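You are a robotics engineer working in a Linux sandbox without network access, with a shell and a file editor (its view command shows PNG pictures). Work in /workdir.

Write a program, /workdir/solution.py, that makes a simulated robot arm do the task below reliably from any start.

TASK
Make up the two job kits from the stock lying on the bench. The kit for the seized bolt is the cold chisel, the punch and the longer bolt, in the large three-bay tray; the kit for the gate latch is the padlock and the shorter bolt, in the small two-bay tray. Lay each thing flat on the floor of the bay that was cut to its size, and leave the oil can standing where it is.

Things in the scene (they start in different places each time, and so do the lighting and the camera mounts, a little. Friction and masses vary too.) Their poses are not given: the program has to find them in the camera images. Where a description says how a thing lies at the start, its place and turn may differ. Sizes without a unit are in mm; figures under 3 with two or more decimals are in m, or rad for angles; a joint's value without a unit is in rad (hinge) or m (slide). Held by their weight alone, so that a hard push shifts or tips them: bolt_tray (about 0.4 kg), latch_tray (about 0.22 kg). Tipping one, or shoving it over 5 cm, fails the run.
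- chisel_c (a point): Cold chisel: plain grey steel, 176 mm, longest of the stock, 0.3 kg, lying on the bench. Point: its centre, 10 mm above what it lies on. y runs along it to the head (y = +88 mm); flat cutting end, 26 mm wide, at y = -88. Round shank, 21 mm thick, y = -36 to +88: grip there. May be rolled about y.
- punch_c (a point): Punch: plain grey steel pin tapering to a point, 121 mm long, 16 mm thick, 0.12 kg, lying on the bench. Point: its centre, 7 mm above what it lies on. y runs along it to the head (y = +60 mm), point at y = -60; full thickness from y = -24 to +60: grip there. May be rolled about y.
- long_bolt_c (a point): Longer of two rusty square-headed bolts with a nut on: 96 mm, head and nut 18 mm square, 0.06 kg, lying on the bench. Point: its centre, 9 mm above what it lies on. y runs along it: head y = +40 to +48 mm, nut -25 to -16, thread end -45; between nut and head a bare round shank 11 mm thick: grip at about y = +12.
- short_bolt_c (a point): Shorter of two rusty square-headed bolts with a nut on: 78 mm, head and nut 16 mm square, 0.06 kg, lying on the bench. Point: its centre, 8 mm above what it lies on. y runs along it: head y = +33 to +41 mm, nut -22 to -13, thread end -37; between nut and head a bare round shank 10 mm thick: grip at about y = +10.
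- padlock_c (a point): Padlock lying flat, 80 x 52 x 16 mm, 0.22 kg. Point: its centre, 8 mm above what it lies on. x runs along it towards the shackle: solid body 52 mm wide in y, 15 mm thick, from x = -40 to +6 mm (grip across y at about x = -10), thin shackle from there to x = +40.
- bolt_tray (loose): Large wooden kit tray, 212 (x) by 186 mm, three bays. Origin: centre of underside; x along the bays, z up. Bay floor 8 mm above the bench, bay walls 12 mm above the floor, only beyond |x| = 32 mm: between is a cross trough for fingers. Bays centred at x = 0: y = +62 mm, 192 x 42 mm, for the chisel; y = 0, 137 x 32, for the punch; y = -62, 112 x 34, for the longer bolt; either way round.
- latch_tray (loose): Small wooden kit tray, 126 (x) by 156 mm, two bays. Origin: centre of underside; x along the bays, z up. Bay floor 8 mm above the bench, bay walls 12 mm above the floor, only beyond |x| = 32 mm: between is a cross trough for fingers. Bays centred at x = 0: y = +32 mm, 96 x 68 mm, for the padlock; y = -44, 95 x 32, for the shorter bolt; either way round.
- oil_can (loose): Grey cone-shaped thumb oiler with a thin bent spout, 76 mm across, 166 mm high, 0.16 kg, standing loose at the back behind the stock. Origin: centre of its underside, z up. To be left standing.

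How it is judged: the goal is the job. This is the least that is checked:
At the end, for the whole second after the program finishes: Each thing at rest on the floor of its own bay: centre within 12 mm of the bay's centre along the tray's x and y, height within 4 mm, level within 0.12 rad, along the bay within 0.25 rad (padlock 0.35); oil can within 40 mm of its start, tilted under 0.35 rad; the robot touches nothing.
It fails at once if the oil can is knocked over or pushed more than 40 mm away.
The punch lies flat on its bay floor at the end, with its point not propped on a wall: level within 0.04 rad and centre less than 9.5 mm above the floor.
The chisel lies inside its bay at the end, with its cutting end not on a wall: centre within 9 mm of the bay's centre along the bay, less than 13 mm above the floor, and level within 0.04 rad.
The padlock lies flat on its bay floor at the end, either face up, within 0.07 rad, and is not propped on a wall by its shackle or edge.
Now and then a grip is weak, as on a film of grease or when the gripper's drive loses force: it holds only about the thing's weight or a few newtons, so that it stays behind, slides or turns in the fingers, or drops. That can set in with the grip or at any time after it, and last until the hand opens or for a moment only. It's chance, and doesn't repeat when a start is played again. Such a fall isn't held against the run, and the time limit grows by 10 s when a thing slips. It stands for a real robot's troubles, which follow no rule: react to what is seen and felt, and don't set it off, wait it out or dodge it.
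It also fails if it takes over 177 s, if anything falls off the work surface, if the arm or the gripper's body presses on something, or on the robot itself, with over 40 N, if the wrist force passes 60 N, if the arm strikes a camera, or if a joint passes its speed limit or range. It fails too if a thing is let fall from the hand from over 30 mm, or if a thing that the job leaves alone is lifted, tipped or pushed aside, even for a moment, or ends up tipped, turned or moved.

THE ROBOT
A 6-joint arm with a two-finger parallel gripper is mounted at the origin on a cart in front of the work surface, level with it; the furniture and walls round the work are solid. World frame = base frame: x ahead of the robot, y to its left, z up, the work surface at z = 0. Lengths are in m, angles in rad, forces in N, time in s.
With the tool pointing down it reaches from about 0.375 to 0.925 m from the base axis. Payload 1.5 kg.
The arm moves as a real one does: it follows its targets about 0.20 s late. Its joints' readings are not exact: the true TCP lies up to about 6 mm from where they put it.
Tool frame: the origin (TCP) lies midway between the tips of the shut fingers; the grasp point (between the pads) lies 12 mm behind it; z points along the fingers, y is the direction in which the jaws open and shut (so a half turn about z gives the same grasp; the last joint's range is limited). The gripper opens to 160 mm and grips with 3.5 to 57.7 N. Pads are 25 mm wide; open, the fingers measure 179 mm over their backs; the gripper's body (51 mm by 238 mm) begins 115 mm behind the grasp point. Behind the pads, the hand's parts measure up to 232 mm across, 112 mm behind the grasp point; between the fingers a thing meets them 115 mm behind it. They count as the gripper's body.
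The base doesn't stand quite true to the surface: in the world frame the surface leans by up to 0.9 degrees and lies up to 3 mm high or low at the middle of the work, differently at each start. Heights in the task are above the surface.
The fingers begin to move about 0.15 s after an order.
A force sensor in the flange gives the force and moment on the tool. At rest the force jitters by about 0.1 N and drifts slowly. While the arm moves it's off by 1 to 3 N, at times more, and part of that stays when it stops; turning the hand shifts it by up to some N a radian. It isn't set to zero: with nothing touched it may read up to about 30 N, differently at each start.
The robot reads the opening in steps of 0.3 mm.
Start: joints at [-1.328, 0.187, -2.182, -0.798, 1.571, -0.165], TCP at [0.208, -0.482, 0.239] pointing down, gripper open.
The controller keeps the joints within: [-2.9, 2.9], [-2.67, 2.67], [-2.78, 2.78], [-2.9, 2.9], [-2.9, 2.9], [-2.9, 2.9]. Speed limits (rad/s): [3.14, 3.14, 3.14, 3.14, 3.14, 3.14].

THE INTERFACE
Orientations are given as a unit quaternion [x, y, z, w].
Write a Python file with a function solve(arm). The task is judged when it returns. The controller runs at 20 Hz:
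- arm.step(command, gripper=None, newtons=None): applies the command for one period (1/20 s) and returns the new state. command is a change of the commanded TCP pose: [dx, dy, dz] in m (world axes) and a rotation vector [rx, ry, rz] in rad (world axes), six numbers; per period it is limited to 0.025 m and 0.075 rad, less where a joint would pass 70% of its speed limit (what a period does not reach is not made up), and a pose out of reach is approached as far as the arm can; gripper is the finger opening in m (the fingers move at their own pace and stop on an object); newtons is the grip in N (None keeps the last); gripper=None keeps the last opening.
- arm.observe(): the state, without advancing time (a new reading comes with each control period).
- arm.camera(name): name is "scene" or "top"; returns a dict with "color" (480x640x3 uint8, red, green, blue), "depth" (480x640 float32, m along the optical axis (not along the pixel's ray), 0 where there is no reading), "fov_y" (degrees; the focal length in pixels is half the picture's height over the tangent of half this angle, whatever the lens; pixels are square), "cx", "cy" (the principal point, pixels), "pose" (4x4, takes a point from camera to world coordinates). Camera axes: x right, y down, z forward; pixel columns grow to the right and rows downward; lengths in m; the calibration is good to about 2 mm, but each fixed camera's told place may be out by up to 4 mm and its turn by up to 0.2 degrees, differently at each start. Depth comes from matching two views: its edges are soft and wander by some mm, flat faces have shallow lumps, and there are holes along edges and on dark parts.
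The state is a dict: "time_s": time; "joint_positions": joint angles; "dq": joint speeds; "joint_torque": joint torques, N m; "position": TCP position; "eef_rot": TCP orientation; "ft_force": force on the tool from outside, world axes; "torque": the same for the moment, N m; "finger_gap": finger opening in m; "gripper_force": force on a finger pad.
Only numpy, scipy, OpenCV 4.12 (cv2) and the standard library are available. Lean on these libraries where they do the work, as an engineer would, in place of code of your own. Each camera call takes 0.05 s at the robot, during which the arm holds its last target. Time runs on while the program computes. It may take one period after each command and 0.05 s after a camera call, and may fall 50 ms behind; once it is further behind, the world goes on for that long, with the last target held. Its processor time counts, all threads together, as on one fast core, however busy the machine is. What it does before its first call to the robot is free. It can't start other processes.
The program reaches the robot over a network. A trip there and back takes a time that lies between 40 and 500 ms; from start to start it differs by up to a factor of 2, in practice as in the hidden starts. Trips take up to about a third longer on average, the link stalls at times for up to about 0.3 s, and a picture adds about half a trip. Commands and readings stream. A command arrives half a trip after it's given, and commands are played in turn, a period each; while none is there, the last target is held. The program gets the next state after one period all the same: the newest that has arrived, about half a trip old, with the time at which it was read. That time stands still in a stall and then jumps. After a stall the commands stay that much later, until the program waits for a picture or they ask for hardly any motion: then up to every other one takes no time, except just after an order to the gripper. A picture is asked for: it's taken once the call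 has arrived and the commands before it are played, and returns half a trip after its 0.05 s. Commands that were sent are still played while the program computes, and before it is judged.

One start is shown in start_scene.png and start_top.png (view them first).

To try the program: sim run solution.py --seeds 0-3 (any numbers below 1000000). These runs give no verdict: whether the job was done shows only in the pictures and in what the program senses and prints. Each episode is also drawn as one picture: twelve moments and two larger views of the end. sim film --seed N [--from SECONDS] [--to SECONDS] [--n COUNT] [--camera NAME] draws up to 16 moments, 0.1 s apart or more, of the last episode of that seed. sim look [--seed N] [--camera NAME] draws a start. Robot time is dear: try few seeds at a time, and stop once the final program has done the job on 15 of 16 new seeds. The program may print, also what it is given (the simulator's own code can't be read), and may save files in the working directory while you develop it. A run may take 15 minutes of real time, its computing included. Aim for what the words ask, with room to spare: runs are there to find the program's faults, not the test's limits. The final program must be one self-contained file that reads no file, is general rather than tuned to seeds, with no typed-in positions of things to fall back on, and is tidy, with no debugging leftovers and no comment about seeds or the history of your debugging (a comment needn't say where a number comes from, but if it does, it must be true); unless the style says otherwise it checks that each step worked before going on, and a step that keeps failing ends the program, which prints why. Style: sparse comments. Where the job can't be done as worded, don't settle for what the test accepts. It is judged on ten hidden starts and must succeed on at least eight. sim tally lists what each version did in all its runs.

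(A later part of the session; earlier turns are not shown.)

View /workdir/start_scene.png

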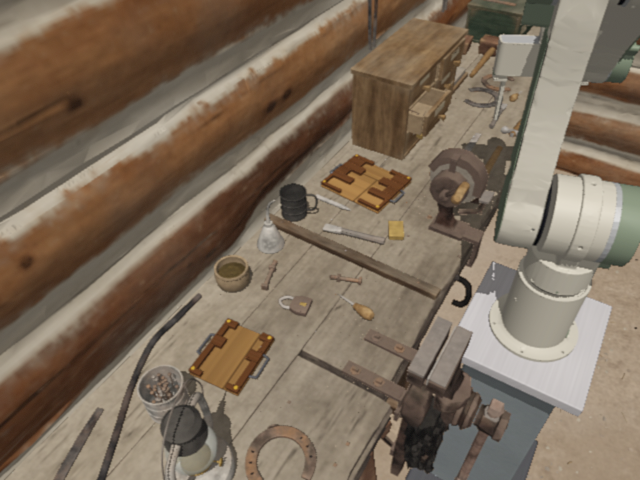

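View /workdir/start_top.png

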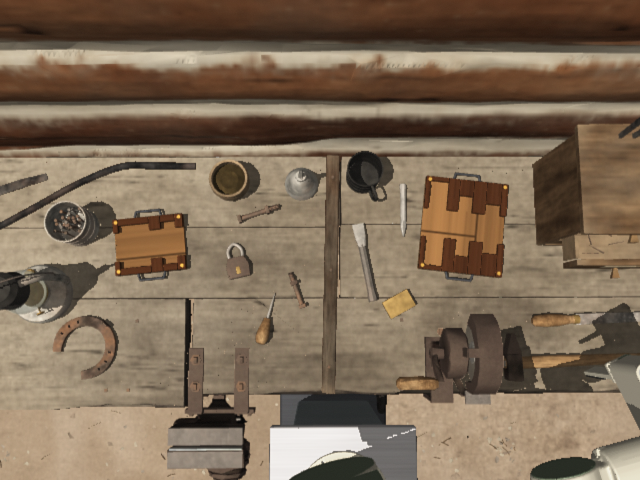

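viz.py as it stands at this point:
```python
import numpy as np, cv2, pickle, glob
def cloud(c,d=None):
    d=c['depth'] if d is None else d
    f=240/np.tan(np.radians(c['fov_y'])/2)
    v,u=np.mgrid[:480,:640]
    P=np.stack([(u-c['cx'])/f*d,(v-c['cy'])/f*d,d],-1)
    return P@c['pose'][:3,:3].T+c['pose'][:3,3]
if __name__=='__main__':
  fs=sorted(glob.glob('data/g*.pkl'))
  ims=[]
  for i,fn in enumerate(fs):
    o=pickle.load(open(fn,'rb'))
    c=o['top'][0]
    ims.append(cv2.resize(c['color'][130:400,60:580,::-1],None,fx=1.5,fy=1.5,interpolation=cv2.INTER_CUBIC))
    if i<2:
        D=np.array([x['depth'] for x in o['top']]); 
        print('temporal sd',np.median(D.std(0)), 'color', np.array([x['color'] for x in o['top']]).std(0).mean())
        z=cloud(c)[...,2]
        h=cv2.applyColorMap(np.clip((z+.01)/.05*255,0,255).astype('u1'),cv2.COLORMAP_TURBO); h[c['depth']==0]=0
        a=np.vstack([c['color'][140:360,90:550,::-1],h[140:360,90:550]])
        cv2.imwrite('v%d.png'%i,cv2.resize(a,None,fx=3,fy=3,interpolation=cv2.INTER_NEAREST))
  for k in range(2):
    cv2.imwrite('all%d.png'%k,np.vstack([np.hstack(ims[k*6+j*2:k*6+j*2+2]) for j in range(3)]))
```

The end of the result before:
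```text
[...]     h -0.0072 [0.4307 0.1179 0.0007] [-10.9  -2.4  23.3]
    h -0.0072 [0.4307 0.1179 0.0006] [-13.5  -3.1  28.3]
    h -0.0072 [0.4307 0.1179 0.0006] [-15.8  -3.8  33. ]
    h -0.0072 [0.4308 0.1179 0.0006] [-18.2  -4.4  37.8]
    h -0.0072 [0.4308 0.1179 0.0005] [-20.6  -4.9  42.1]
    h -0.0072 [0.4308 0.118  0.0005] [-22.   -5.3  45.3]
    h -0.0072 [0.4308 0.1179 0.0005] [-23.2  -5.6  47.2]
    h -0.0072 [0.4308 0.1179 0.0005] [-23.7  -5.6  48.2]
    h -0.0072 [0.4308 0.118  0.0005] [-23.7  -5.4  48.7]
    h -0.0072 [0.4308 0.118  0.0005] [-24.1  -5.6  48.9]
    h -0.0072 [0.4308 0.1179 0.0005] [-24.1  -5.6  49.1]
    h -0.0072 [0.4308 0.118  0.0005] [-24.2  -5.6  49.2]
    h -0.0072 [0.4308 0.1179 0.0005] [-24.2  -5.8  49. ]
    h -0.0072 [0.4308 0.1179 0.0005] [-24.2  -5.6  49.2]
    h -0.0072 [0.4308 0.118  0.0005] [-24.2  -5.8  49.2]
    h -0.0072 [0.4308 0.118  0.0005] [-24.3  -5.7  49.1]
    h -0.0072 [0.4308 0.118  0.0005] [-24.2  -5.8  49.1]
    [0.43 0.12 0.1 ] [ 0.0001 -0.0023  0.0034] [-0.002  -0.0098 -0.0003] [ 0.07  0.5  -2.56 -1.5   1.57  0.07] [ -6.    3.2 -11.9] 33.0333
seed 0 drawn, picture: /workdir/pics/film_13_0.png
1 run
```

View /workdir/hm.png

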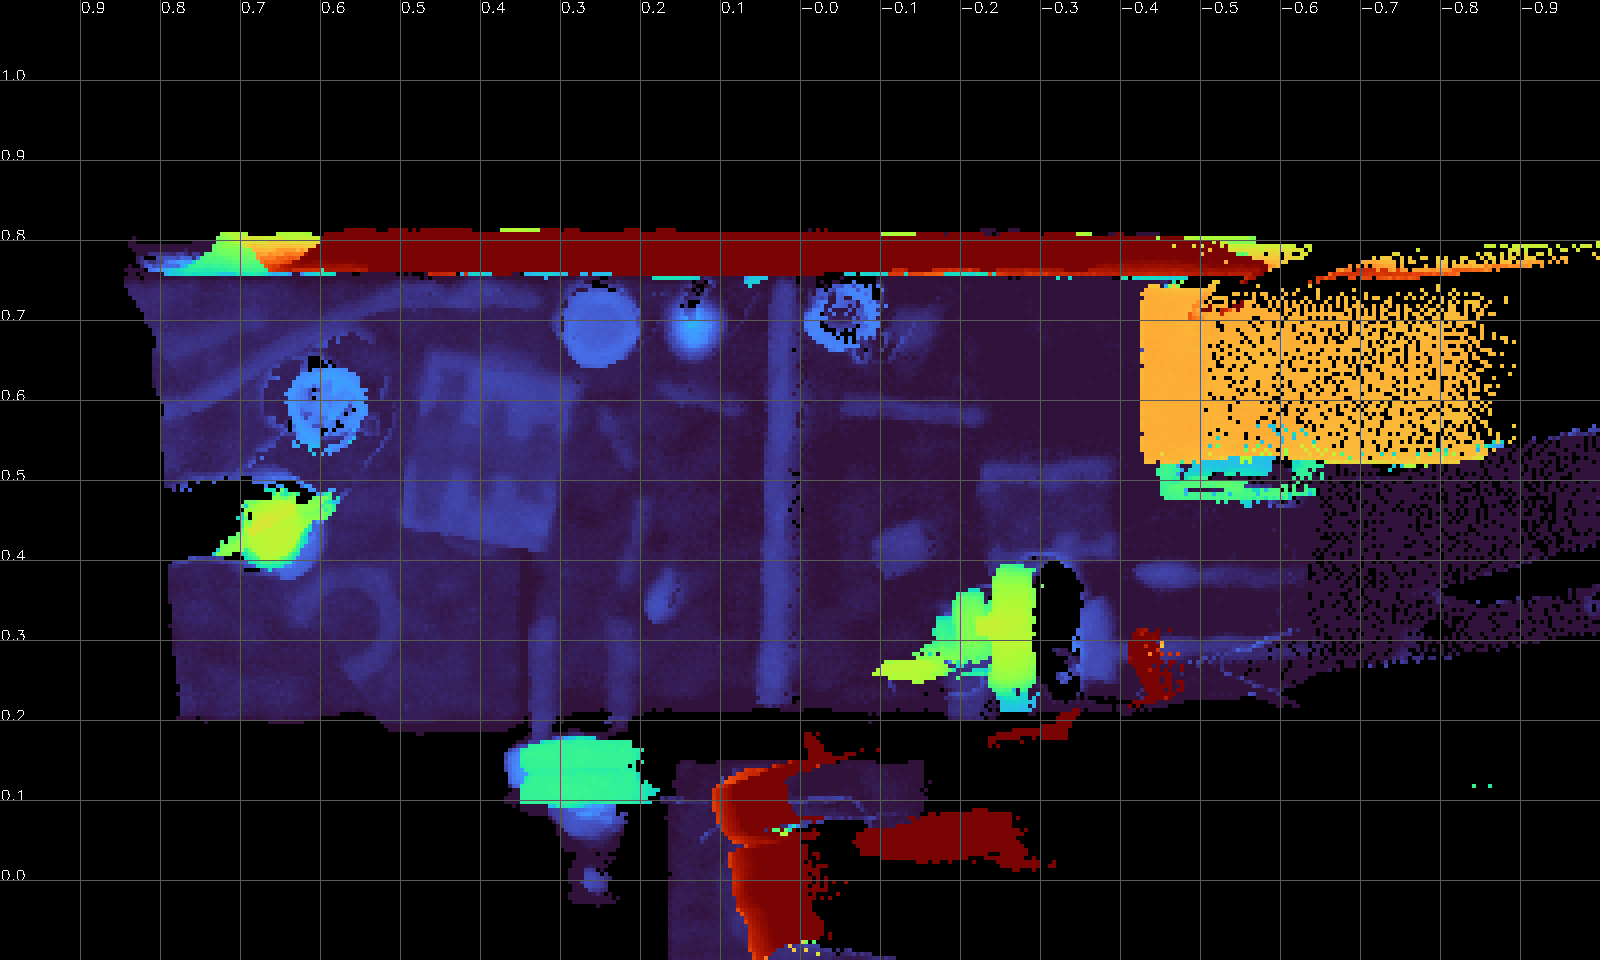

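```bash
cd /workdir; cat > v2.py <<'E'
from viz import *
log,pics=pickle.load(open('data/ex1.pkl','rb'))
def proj(c,p):
    q=(np.array(p)-c['pose'][:3,3])@c['pose'][:3,:3]; f=240/np.tan(np.radians(c['fov_y'])/2)
    return q[...,:2]/q[...,2:]*f+[c['cx'],c['cy']]
rows=[]
for k in (1,2):
  r=[]
  for p in pics:
    c=p[k]; u=proj(c,p[0]['position']); 
    im=cv2.getRectSubPix(c['color'][...,::-1].copy(),(130,170),(u[0],u[1]-(40 if k==2 else -20)))
    im=cv2.resize(im,None,fx=3,fy=3,interpolation=cv2.INTER_CUBIC); cv2.circle(im,(195,255+(120 if k==2 else -60)),2,(0,0,255),-1); r.append(im)
  rows.append(np.hstack(r))
cv2.imwrite('g.png',np.vstack(rows))
for l in log[:40:2]: print(np.round(l[0],4),np.round(l[3]['position']-l[0],4),l[3]['time_s'])
for l in log[27:70:2]: print(l[2],l[3]['finger_gap'],l[3]['time_s'])
E
python3 v2.py
```

View /workdir/g.png

View /workdir/pics/film_13_0.png

```text
[ 0.2085 -0.4792  0.2364] [-0.0008 -0.0006 -0.0019] 0.0083
[ 0.2143 -0.4751  0.2494] [-0.0066 -0.0047 -0.0149] 0.1083
[ 0.2236 -0.4686  0.2704] [-0.016  -0.0109 -0.0354] 0.2083
[ 0.2341 -0.4612  0.2941] [-0.0239 -0.016  -0.0526] 0.3083
[ 0.2434 -0.4547  0.3151] [-0.0265 -0.019  -0.058 ] 0.4083
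[ 0.2492 -0.4506  0.3281] [-0.0231 -0.0177 -0.0503] 0.5083
[ 0.25 -0.45  0.33] [-0.014  -0.0125 -0.0297] 0.6083
[ 0.25 -0.45  0.33] [-0.0058 -0.0077 -0.0107] 0.7083
[ 0.25 -0.45  0.33] [-0.0014 -0.0047 -0.0003] 0.8083
[ 0.25 -0.45  0.33] [-0.0004 -0.0024  0.0015] 0.9083
[ 0.25 -0.45  0.33] [-0.0004 -0.0015  0.0014] 1.0083
[ 0.25 -0.45  0.33] [-0.0001 -0.0018  0.0022] 1.1083
[ 0.25 -0.45  0.33] [ 0.0001 -0.002   0.0029] 1.2083
[ 0.25 -0.45  0.33] [ 0.0002 -0.002   0.0033] 1.3083
[ 0.2506 -0.4496  0.33  ] [-0.0003 -0.0025  0.0036] 1.4083
[ 0.2553 -0.4465  0.33  ] [-0.0049 -0.0056  0.0038] 1.5083
[ 0.2642 -0.4405  0.33  ] [-0.0135 -0.0114  0.0039] 1.6083
[ 0.2768 -0.4321  0.33  ] [-0.0238 -0.0185  0.0041] 1.7083
[ 0.2925 -0.4217  0.33  ] [-0.0335 -0.0255  0.0047] 1.8083
[ 0.3109 -0.4094  0.33  ] [-0.0422 -0.0313  0.0046] 1.9083
None 0.159842 1.3583
0.04 0.159842 1.4583
0.04 0.159842 1.5583
0.04 0.154258 1.6583
0.04 0.136459 1.7583
0.04 0.11621700000000001 1.8583
0.04 0.095975 1.9583
0.04 0.07573300000000001 2.0583
0.04 0.055491000000000006 2.1583
0.04 0.042229 2.2583
0.04 0.040135000000000004 2.3583
0.04 0.040135000000000004 2.4583
0.04 0.040135000000000004 2.5583
0.04 0.040135000000000004 2.6583
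0.04 0.040135000000000004 2.7583
0.04 0.040135000000000004 2.8583
0.04 0.040135000000000004 2.9583
0.04 0.040135000000000004 3.0583
0.04 0.040135000000000004 3.1583
0.04 0.040135000000000004 3.2583
None 0.040135000000000004 3.3583
None 0.040135000000000004 3.4583
```

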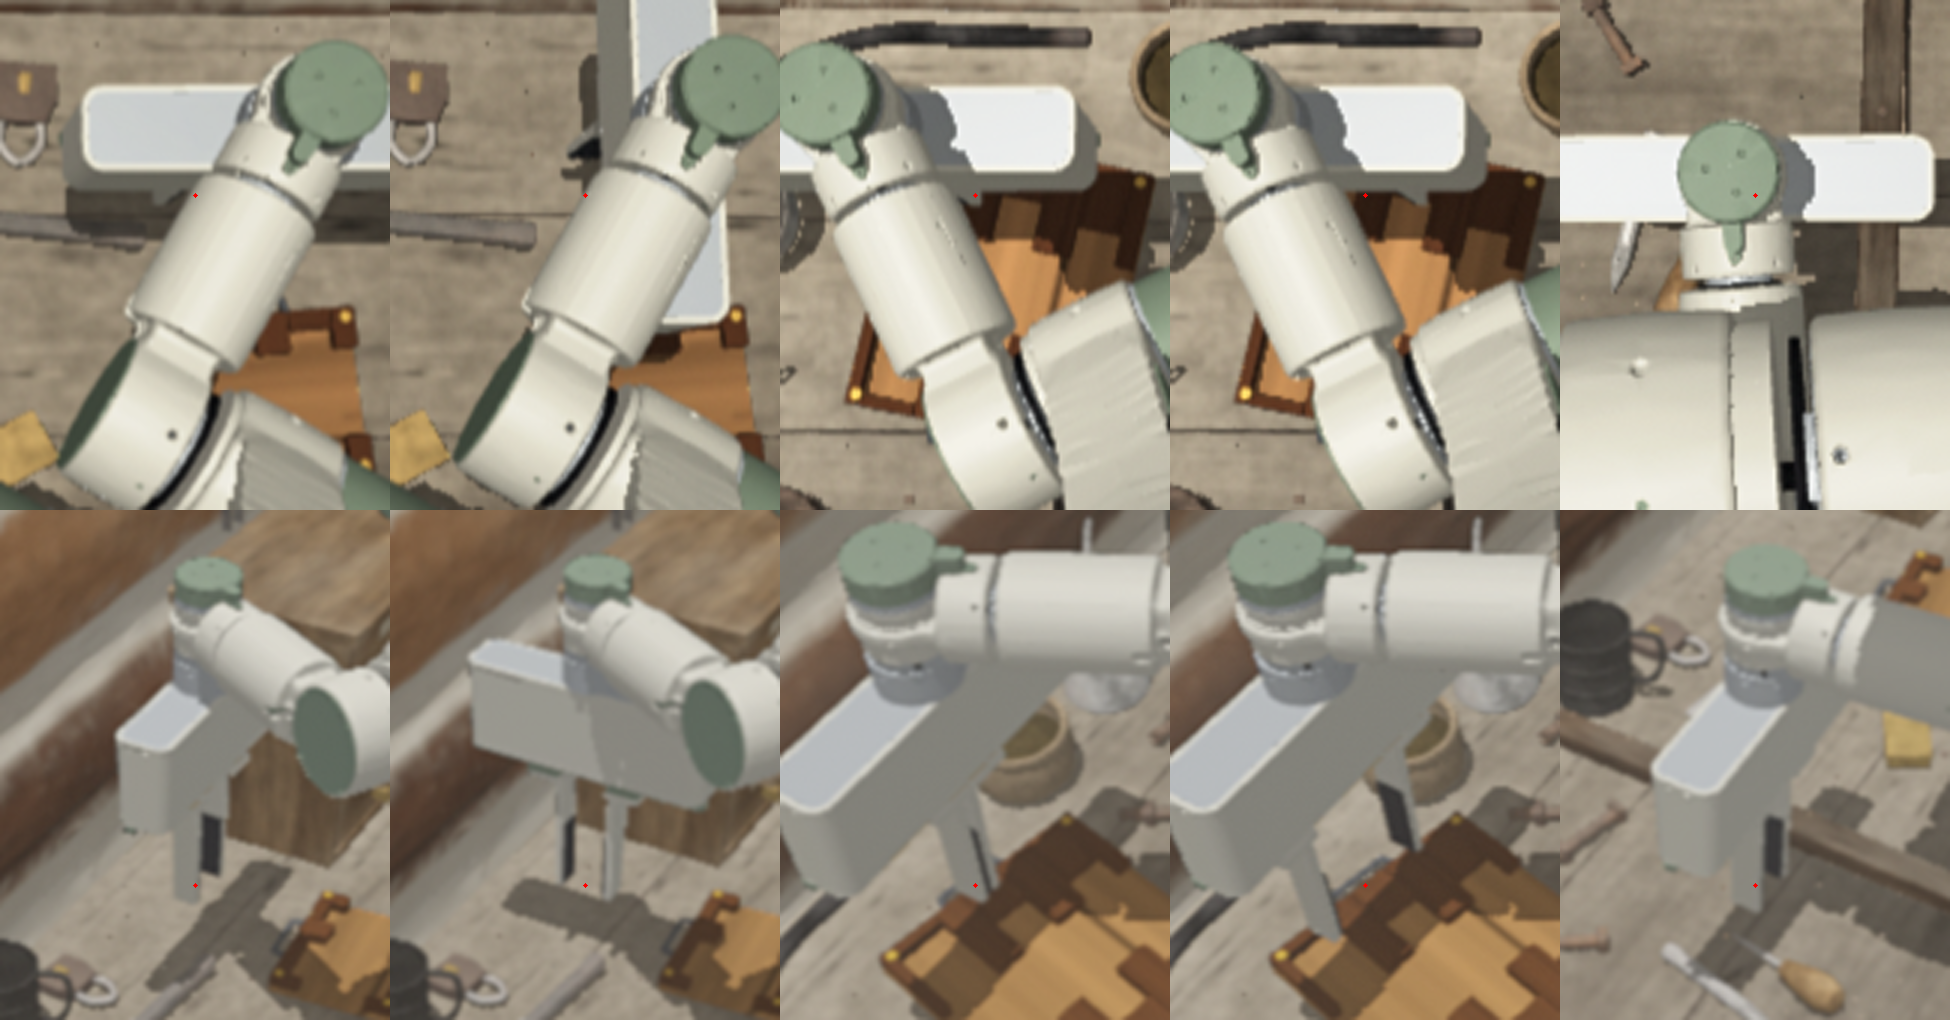

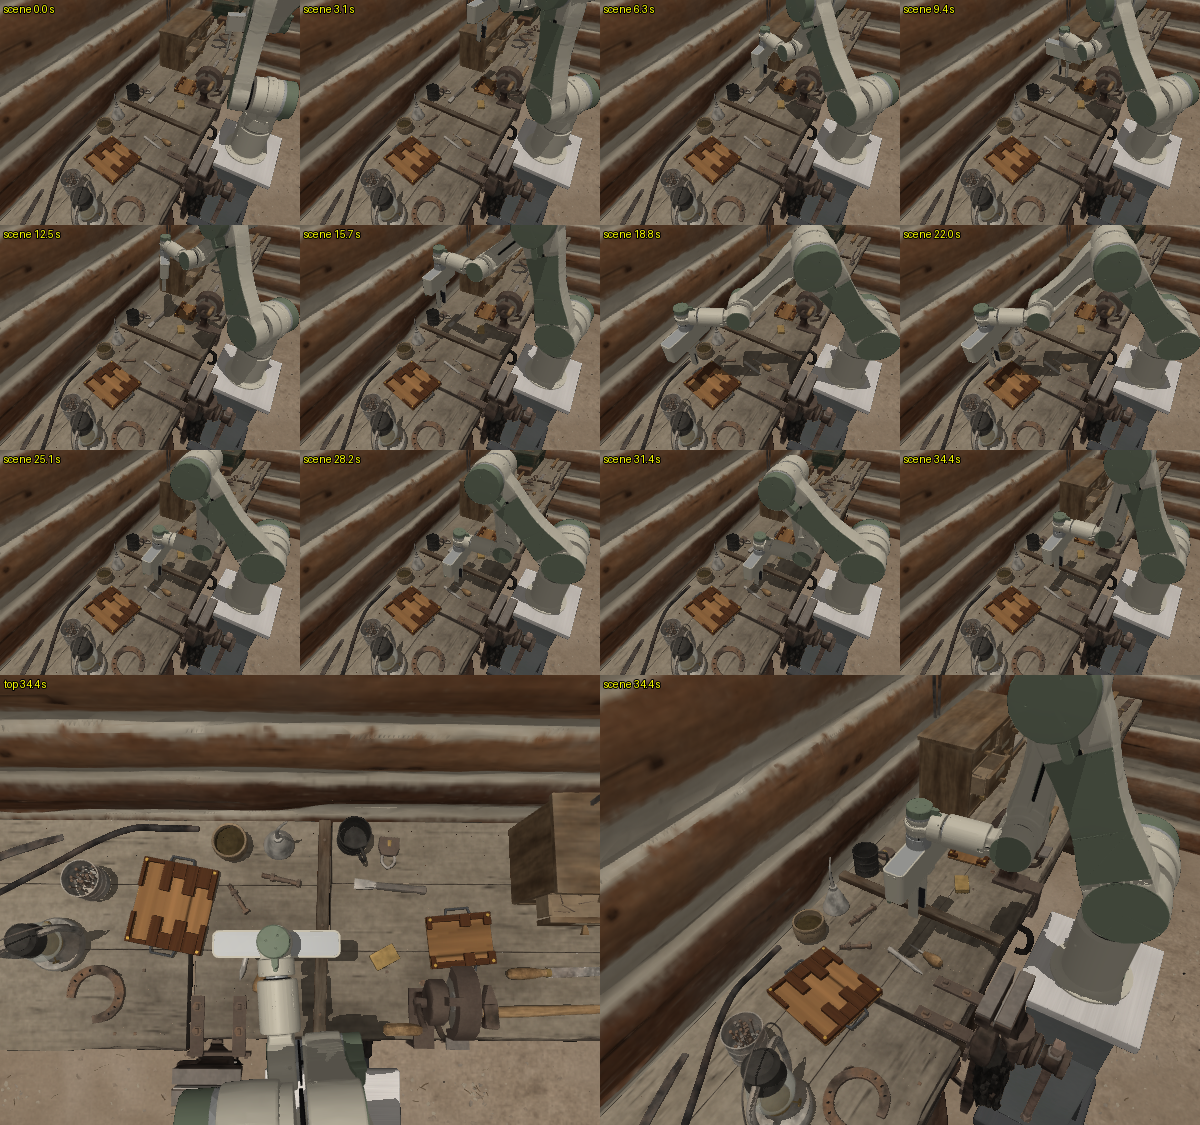

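```bash
cd /workdir; cat > v3.py <<'E'
from viz import *
def proj(c,p):
    q=(np.array(p)-c['pose'][:3,3])@c['pose'][:3,:3]; f=240/np.tan(np.radians(c['fov_y'])/2)
    return q[...,:2]/q[...,2:]*f+[c['cx'],c['cy']]
X,Y=np.meshgrid(np.arange(.78,.3,-.001),np.arange(.55,-.45,-.001),indexing='ij')
rows=[]
fs=sorted(glob.glob('data/g*.pkl'))
for i in (3,8,11):
    o=pickle.load(open(fs[i],'rb')); c=o['top'][0]
    u=proj(c,np.stack([X,Y,0*X+.01],-1)).astype('f4')
    im=cv2.remap(c['color'].astype('f4'),u,None,cv2.INTER_CUBIC).clip(1,255)
    L=np.log(im+4); L-=np.median(L[50:400,200:800].reshape(-1,3),0)
    a=L[...,0]-L[...,1]; b=L[...,2]-L[...,1]
    f=np.stack([128+b*600,128+0*a,128+a*600],-1).clip(0,255)
    rows.append(np.hstack([im[...,::-1],f]).astype('u1'))
cv2.imwrite('f.png',np.vstack(rows))
E
python3 v3.py
cat > kin.py <<'E'
import numpy as np,pickle
from scipy.optimize import least_squares
from scipy.spatial.transform import Rotation as R
log,_=pickle.load(open('data/ex1.pkl','rb'))
Q=np.array([l[3]['joint_positions'] for l in log]);P=np.array([l[3]['position'] for l in log]);Z=R.from_quat([l[3]['eef_rot'] for l in log]).as_matrix()[:,:,2]
def fk(p):
    h,a2,a3,a4,d,L,a1=p; t2=Q[:,1];t3=t2-Q[:,2];t4=t3+Q[:,3]
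    r=a1+a2*np.sin(t2)+a3*np.sin(t3)+a4*np.sin(t4); z=h+a2*np.cos(t2)+a3*np.cos(t3)+a4*np.cos(t4)
    c,s=np.cos(Q[:,0]),np.sin(Q[:,0])
    return np.c_[r*c-d*s,r*s+d*c,z]+L*Z
r=least_squares(lambda p:(fk(p)-P).ravel(),[.2,.5,.4,.2,.1,.3,0]);print(r.x,np.abs(r.fun).max())
E
python3 kin.py
```

View /workdir/f.png

```text
[3.39560000e-01 4.20470000e-01 3.33940000e-01 2.06470000e-01
 8.63300000e-02 2.75170000e-01 2.14974985e-16] 3.3306690738754696e-16
```

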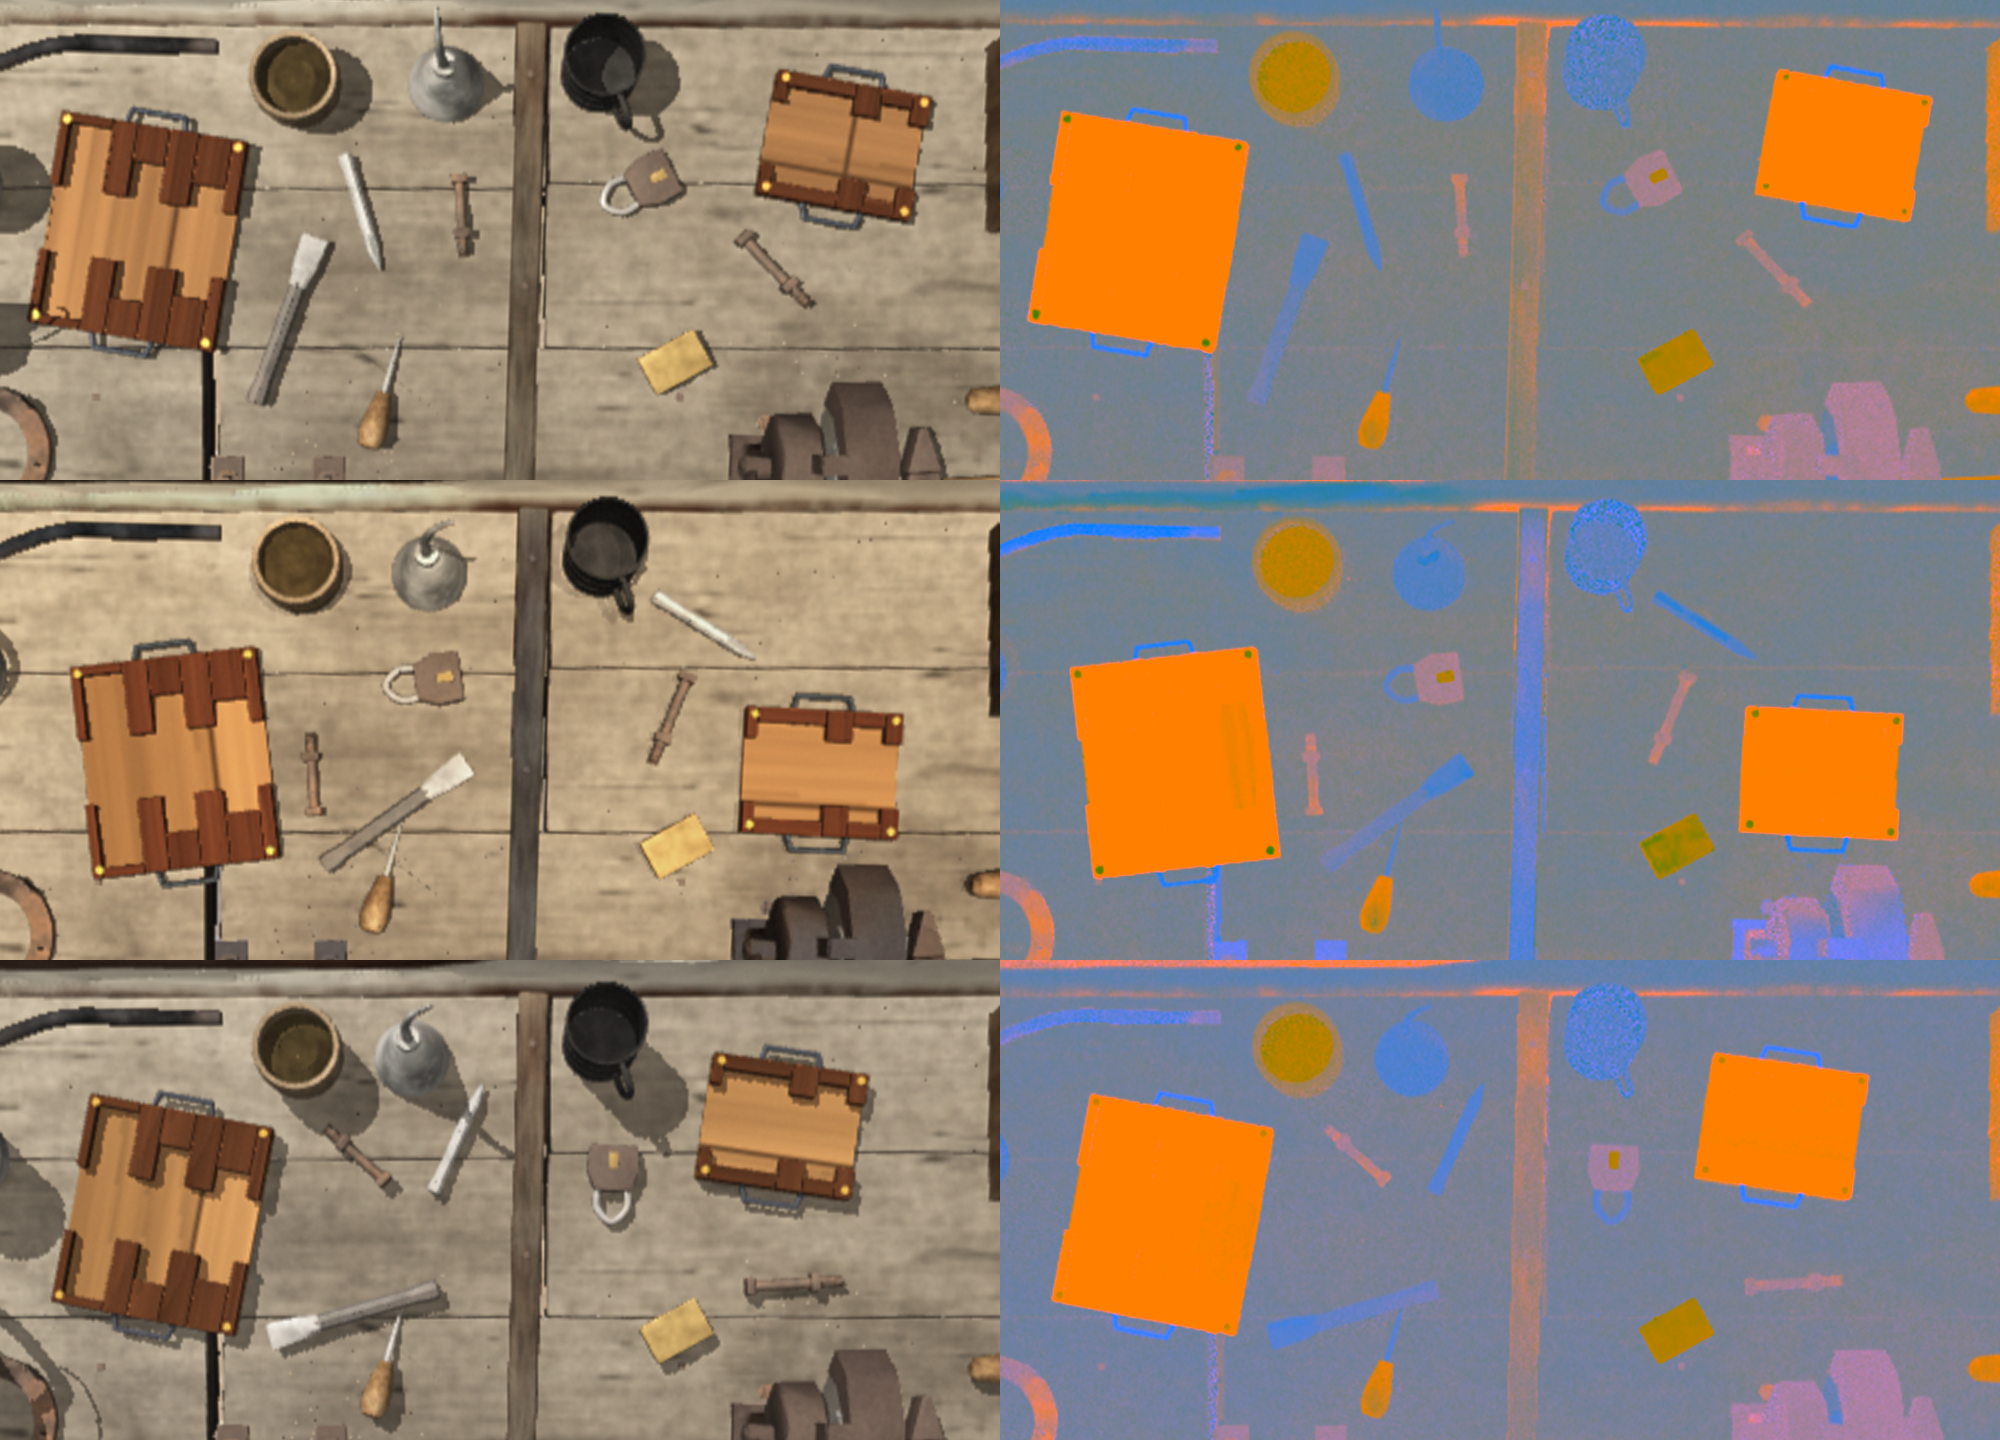

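```bash
cd /workdir; cat > v4.py <<'E'
from viz import *
def proj(c,p):
    q=(np.array(p)-c['pose'][:3,3])@c['pose'][:3,:3]; f=240/np.tan(np.radians(c['fov_y'])/2)
    return q[...,:2]/q[...,2:]*f+[c['cx'],c['cy']]
X,Y=np.meshgrid(np.arange(.78,.3,-.001),np.arange(.55,-.45,-.001),indexing='ij')
fs=sorted(glob.glob('data/g*.pkl'))
pts={3:dict(bench=(450,300),bench2=(900,300),shank=(280,335),head=(260,395),blade=(312,258),punch=(358,200),bolt=(463,205),bolt2=(765,260),lock=(672,188),key=(658,175),shackle=(606,205),floor=(130,235),wall=(150,150),sfloor=(810,140),bar=(150,44)),
8:dict(bench=(450,280),bench2=(900,100),shank=(380,338),head=(332,378),blade=(455,290),punch=(690,138),bolt=(313,305),bolt2=(675,230),lock=(450,212),key=(448,197),shackle=(388,205),floor=(170,285),wall=(190,195),sfloor=(810,285),bar=(150,52)),
11:dict(bench=(450,280),bench2=(900,300),shank=(375,345),head=(428,334),blade=(290,372),punch=(450,200),bolt=(360,200),bolt2=(780,325),lock=(600,210),key=(615,200),shackle=(612,260),floor=(160,260),wall=(230,180),sfloor=(780,165),bar=(150,58))}
for i in pts:
    o=pickle.load(open(fs[i],'rb')); c=o['top'][0]
    u=proj(c,np.stack([X,Y,0*X+.01],-1)).astype('f4')
    im=cv2.remap(c['color'].astype('f4'),u,None,cv2.INTER_CUBIC).clip(1,255)
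    L=np.log(im+4); m=np.median(L[50:400,200:800].reshape(-1,3),0); L-=m; print(np.exp(m))
    for k,(x,y) in pts[i].items():
        l=L[y-2:y+3,x-2:x+3].reshape(-1,3); print(i,k,'a %.3f b %.3f  g %.2f sd %.3f'%((l[:,0]-l[:,1]).mean(),(l[:,2]-l[:,1]).mean(),l[:,1].mean(),(l[:,2]-l[:,1]).std()))
    if i==8: cv2.imwrite('z.png',cv2.resize(im[150:410,50:520,::-1],None,fx=4,fy=4,interpolation=cv2.INTER_CUBIC).clip(0,255).astype('u1'))
log,pics=pickle.load(open('data/ex1.pkl','rb'))
for s,c,_ in pics:
    L=np.log(c['color']+4.); g=(L[...,1]-L[...,0]>.05)&(L[...,1]-L[...,2]>.05); P=cloud(c)
    g=cv2.erode(g.astype('u1'),np.ones((7,7)))>0; g&=np.linalg.norm(P[...,:2]-s['position'][:2],axis=-1)<.05
    print(g.sum(),np.median(c['color'][g],0),np.median(P[g],0)-s['position'])
E
python3 v4.py
```

View /workdir/z.png

```text
[167.66425 150.61345 126.17579]
3 bench a -0.004 b 0.008  g -0.02 sd 0.005
3 bench2 a -0.008 b -0.005  g 0.00 sd 0.003
3 shank a -0.036 b 0.075  g -0.19 sd 0.004
3 head a -0.024 b 0.080  g -0.20 sd 0.006
3 blade a -0.069 b 0.111  g 0.25 sd 0.003
3 punch a -0.082 b 0.118  g 0.41 sd 0.004
3 bolt a 0.101 b -0.020  g -0.48 sd 0.015
3 bolt2 a 0.063 b 0.003  g -0.18 sd 0.004
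3 lock a 0.061 b 0.027  g -0.30 sd 0.006
3 key a 0.087 b -0.319  g 0.16 sd 0.013
3 shackle a -0.055 b 0.095  g 0.21 sd 0.014
3 floor a 0.239 b -0.293  g -0.08 sd 0.006
3 wall a 0.440 b -0.280  g -0.86 sd 0.009
3 sfloor a 0.239 b -0.291  g -0.10 sd 0.007
3 bar a -0.088 b 0.135  g -1.09 sd 0.008
[185.06866 159.938   126.22633]
8 bench a -0.051 b 0.092  g 0.16 sd 0.031
8 bench2 a -0.022 b 0.014  g 0.07 sd 0.005
8 shank a -0.033 b 0.079  g -0.31 sd 0.011
8 head a -0.019 b 0.076  g -0.09 sd 0.006
8 blade a -0.083 b 0.124  g 0.30 sd 0.003
8 punch a -0.107 b 0.124  g 0.22 sd 0.010
8 bolt a 0.103 b -0.026  g -0.15 sd 0.005
8 bolt2 a 0.076 b 0.005  g -0.28 sd 0.004
8 lock a 0.066 b 0.025  g -0.27 sd 0.008
8 key a 0.081 b -0.318  g 0.10 sd 0.011
8 shackle a -0.042 b 0.088  g -0.05 sd 0.024
8 floor a 0.228 b -0.316  g -0.16 sd 0.007
8 wall a 0.478 b -0.255  g -0.80 sd 0.017
8 sfloor a 0.221 b -0.301  g -0.08 sd 0.005
8 bar a -0.151 b 0.260  g -1.29 sd 0.021
[158.36942 142.43933 118.35971]
11 bench a -0.003 b 0.026  g -0.14 sd 0.005
11 bench2 a -0.015 b 0.034  g 0.12 sd 0.005
11 shank a -0.041 b 0.106  g -0.01 sd 0.005
11 head a -0.013 b 0.098  g -0.13 sd 0.004
11 blade a -0.075 b 0.135  g 0.28 sd 0.003
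11 punch a -0.077 b 0.136  g 0.12 sd 0.004
11 bolt a 0.096 b -0.002  g -0.23 sd 0.005
11 bolt2 a 0.063 b 0.039  g -0.29 sd 0.004
11 lock a 0.053 b 0.049  g -0.21 sd 0.003
11 key a 0.094 b -0.297  g 0.10 sd 0.029
11 shackle a -0.052 b 0.124  g 0.26 sd 0.007
11 floor a 0.220 b -0.302  g -0.08 sd 0.004
11 wall a 0.388 b -0.259  g -0.79 sd 0.012
11 sfloor a 0.224 b -0.303  g -0.04 sd 0.006
11 bar a -0.069 b 0.148  g -1.12 sd 0.019
655 [133. 149. 125.] [-0.00300011  0.0064842   0.32164998]
637 [131. 147. 123.] [2.91020469e-04 2.72522268e-03 3.22110360e-01]
646 [153. 170. 143.] [-0.00335922  0.00091882  0.3214825 ]
639 [152. 169. 143.] [-0.00359512  0.00075462  0.32084254]
546 [154. 170. 145.] [-0.00165262  0.00231659  0.32189052]
```

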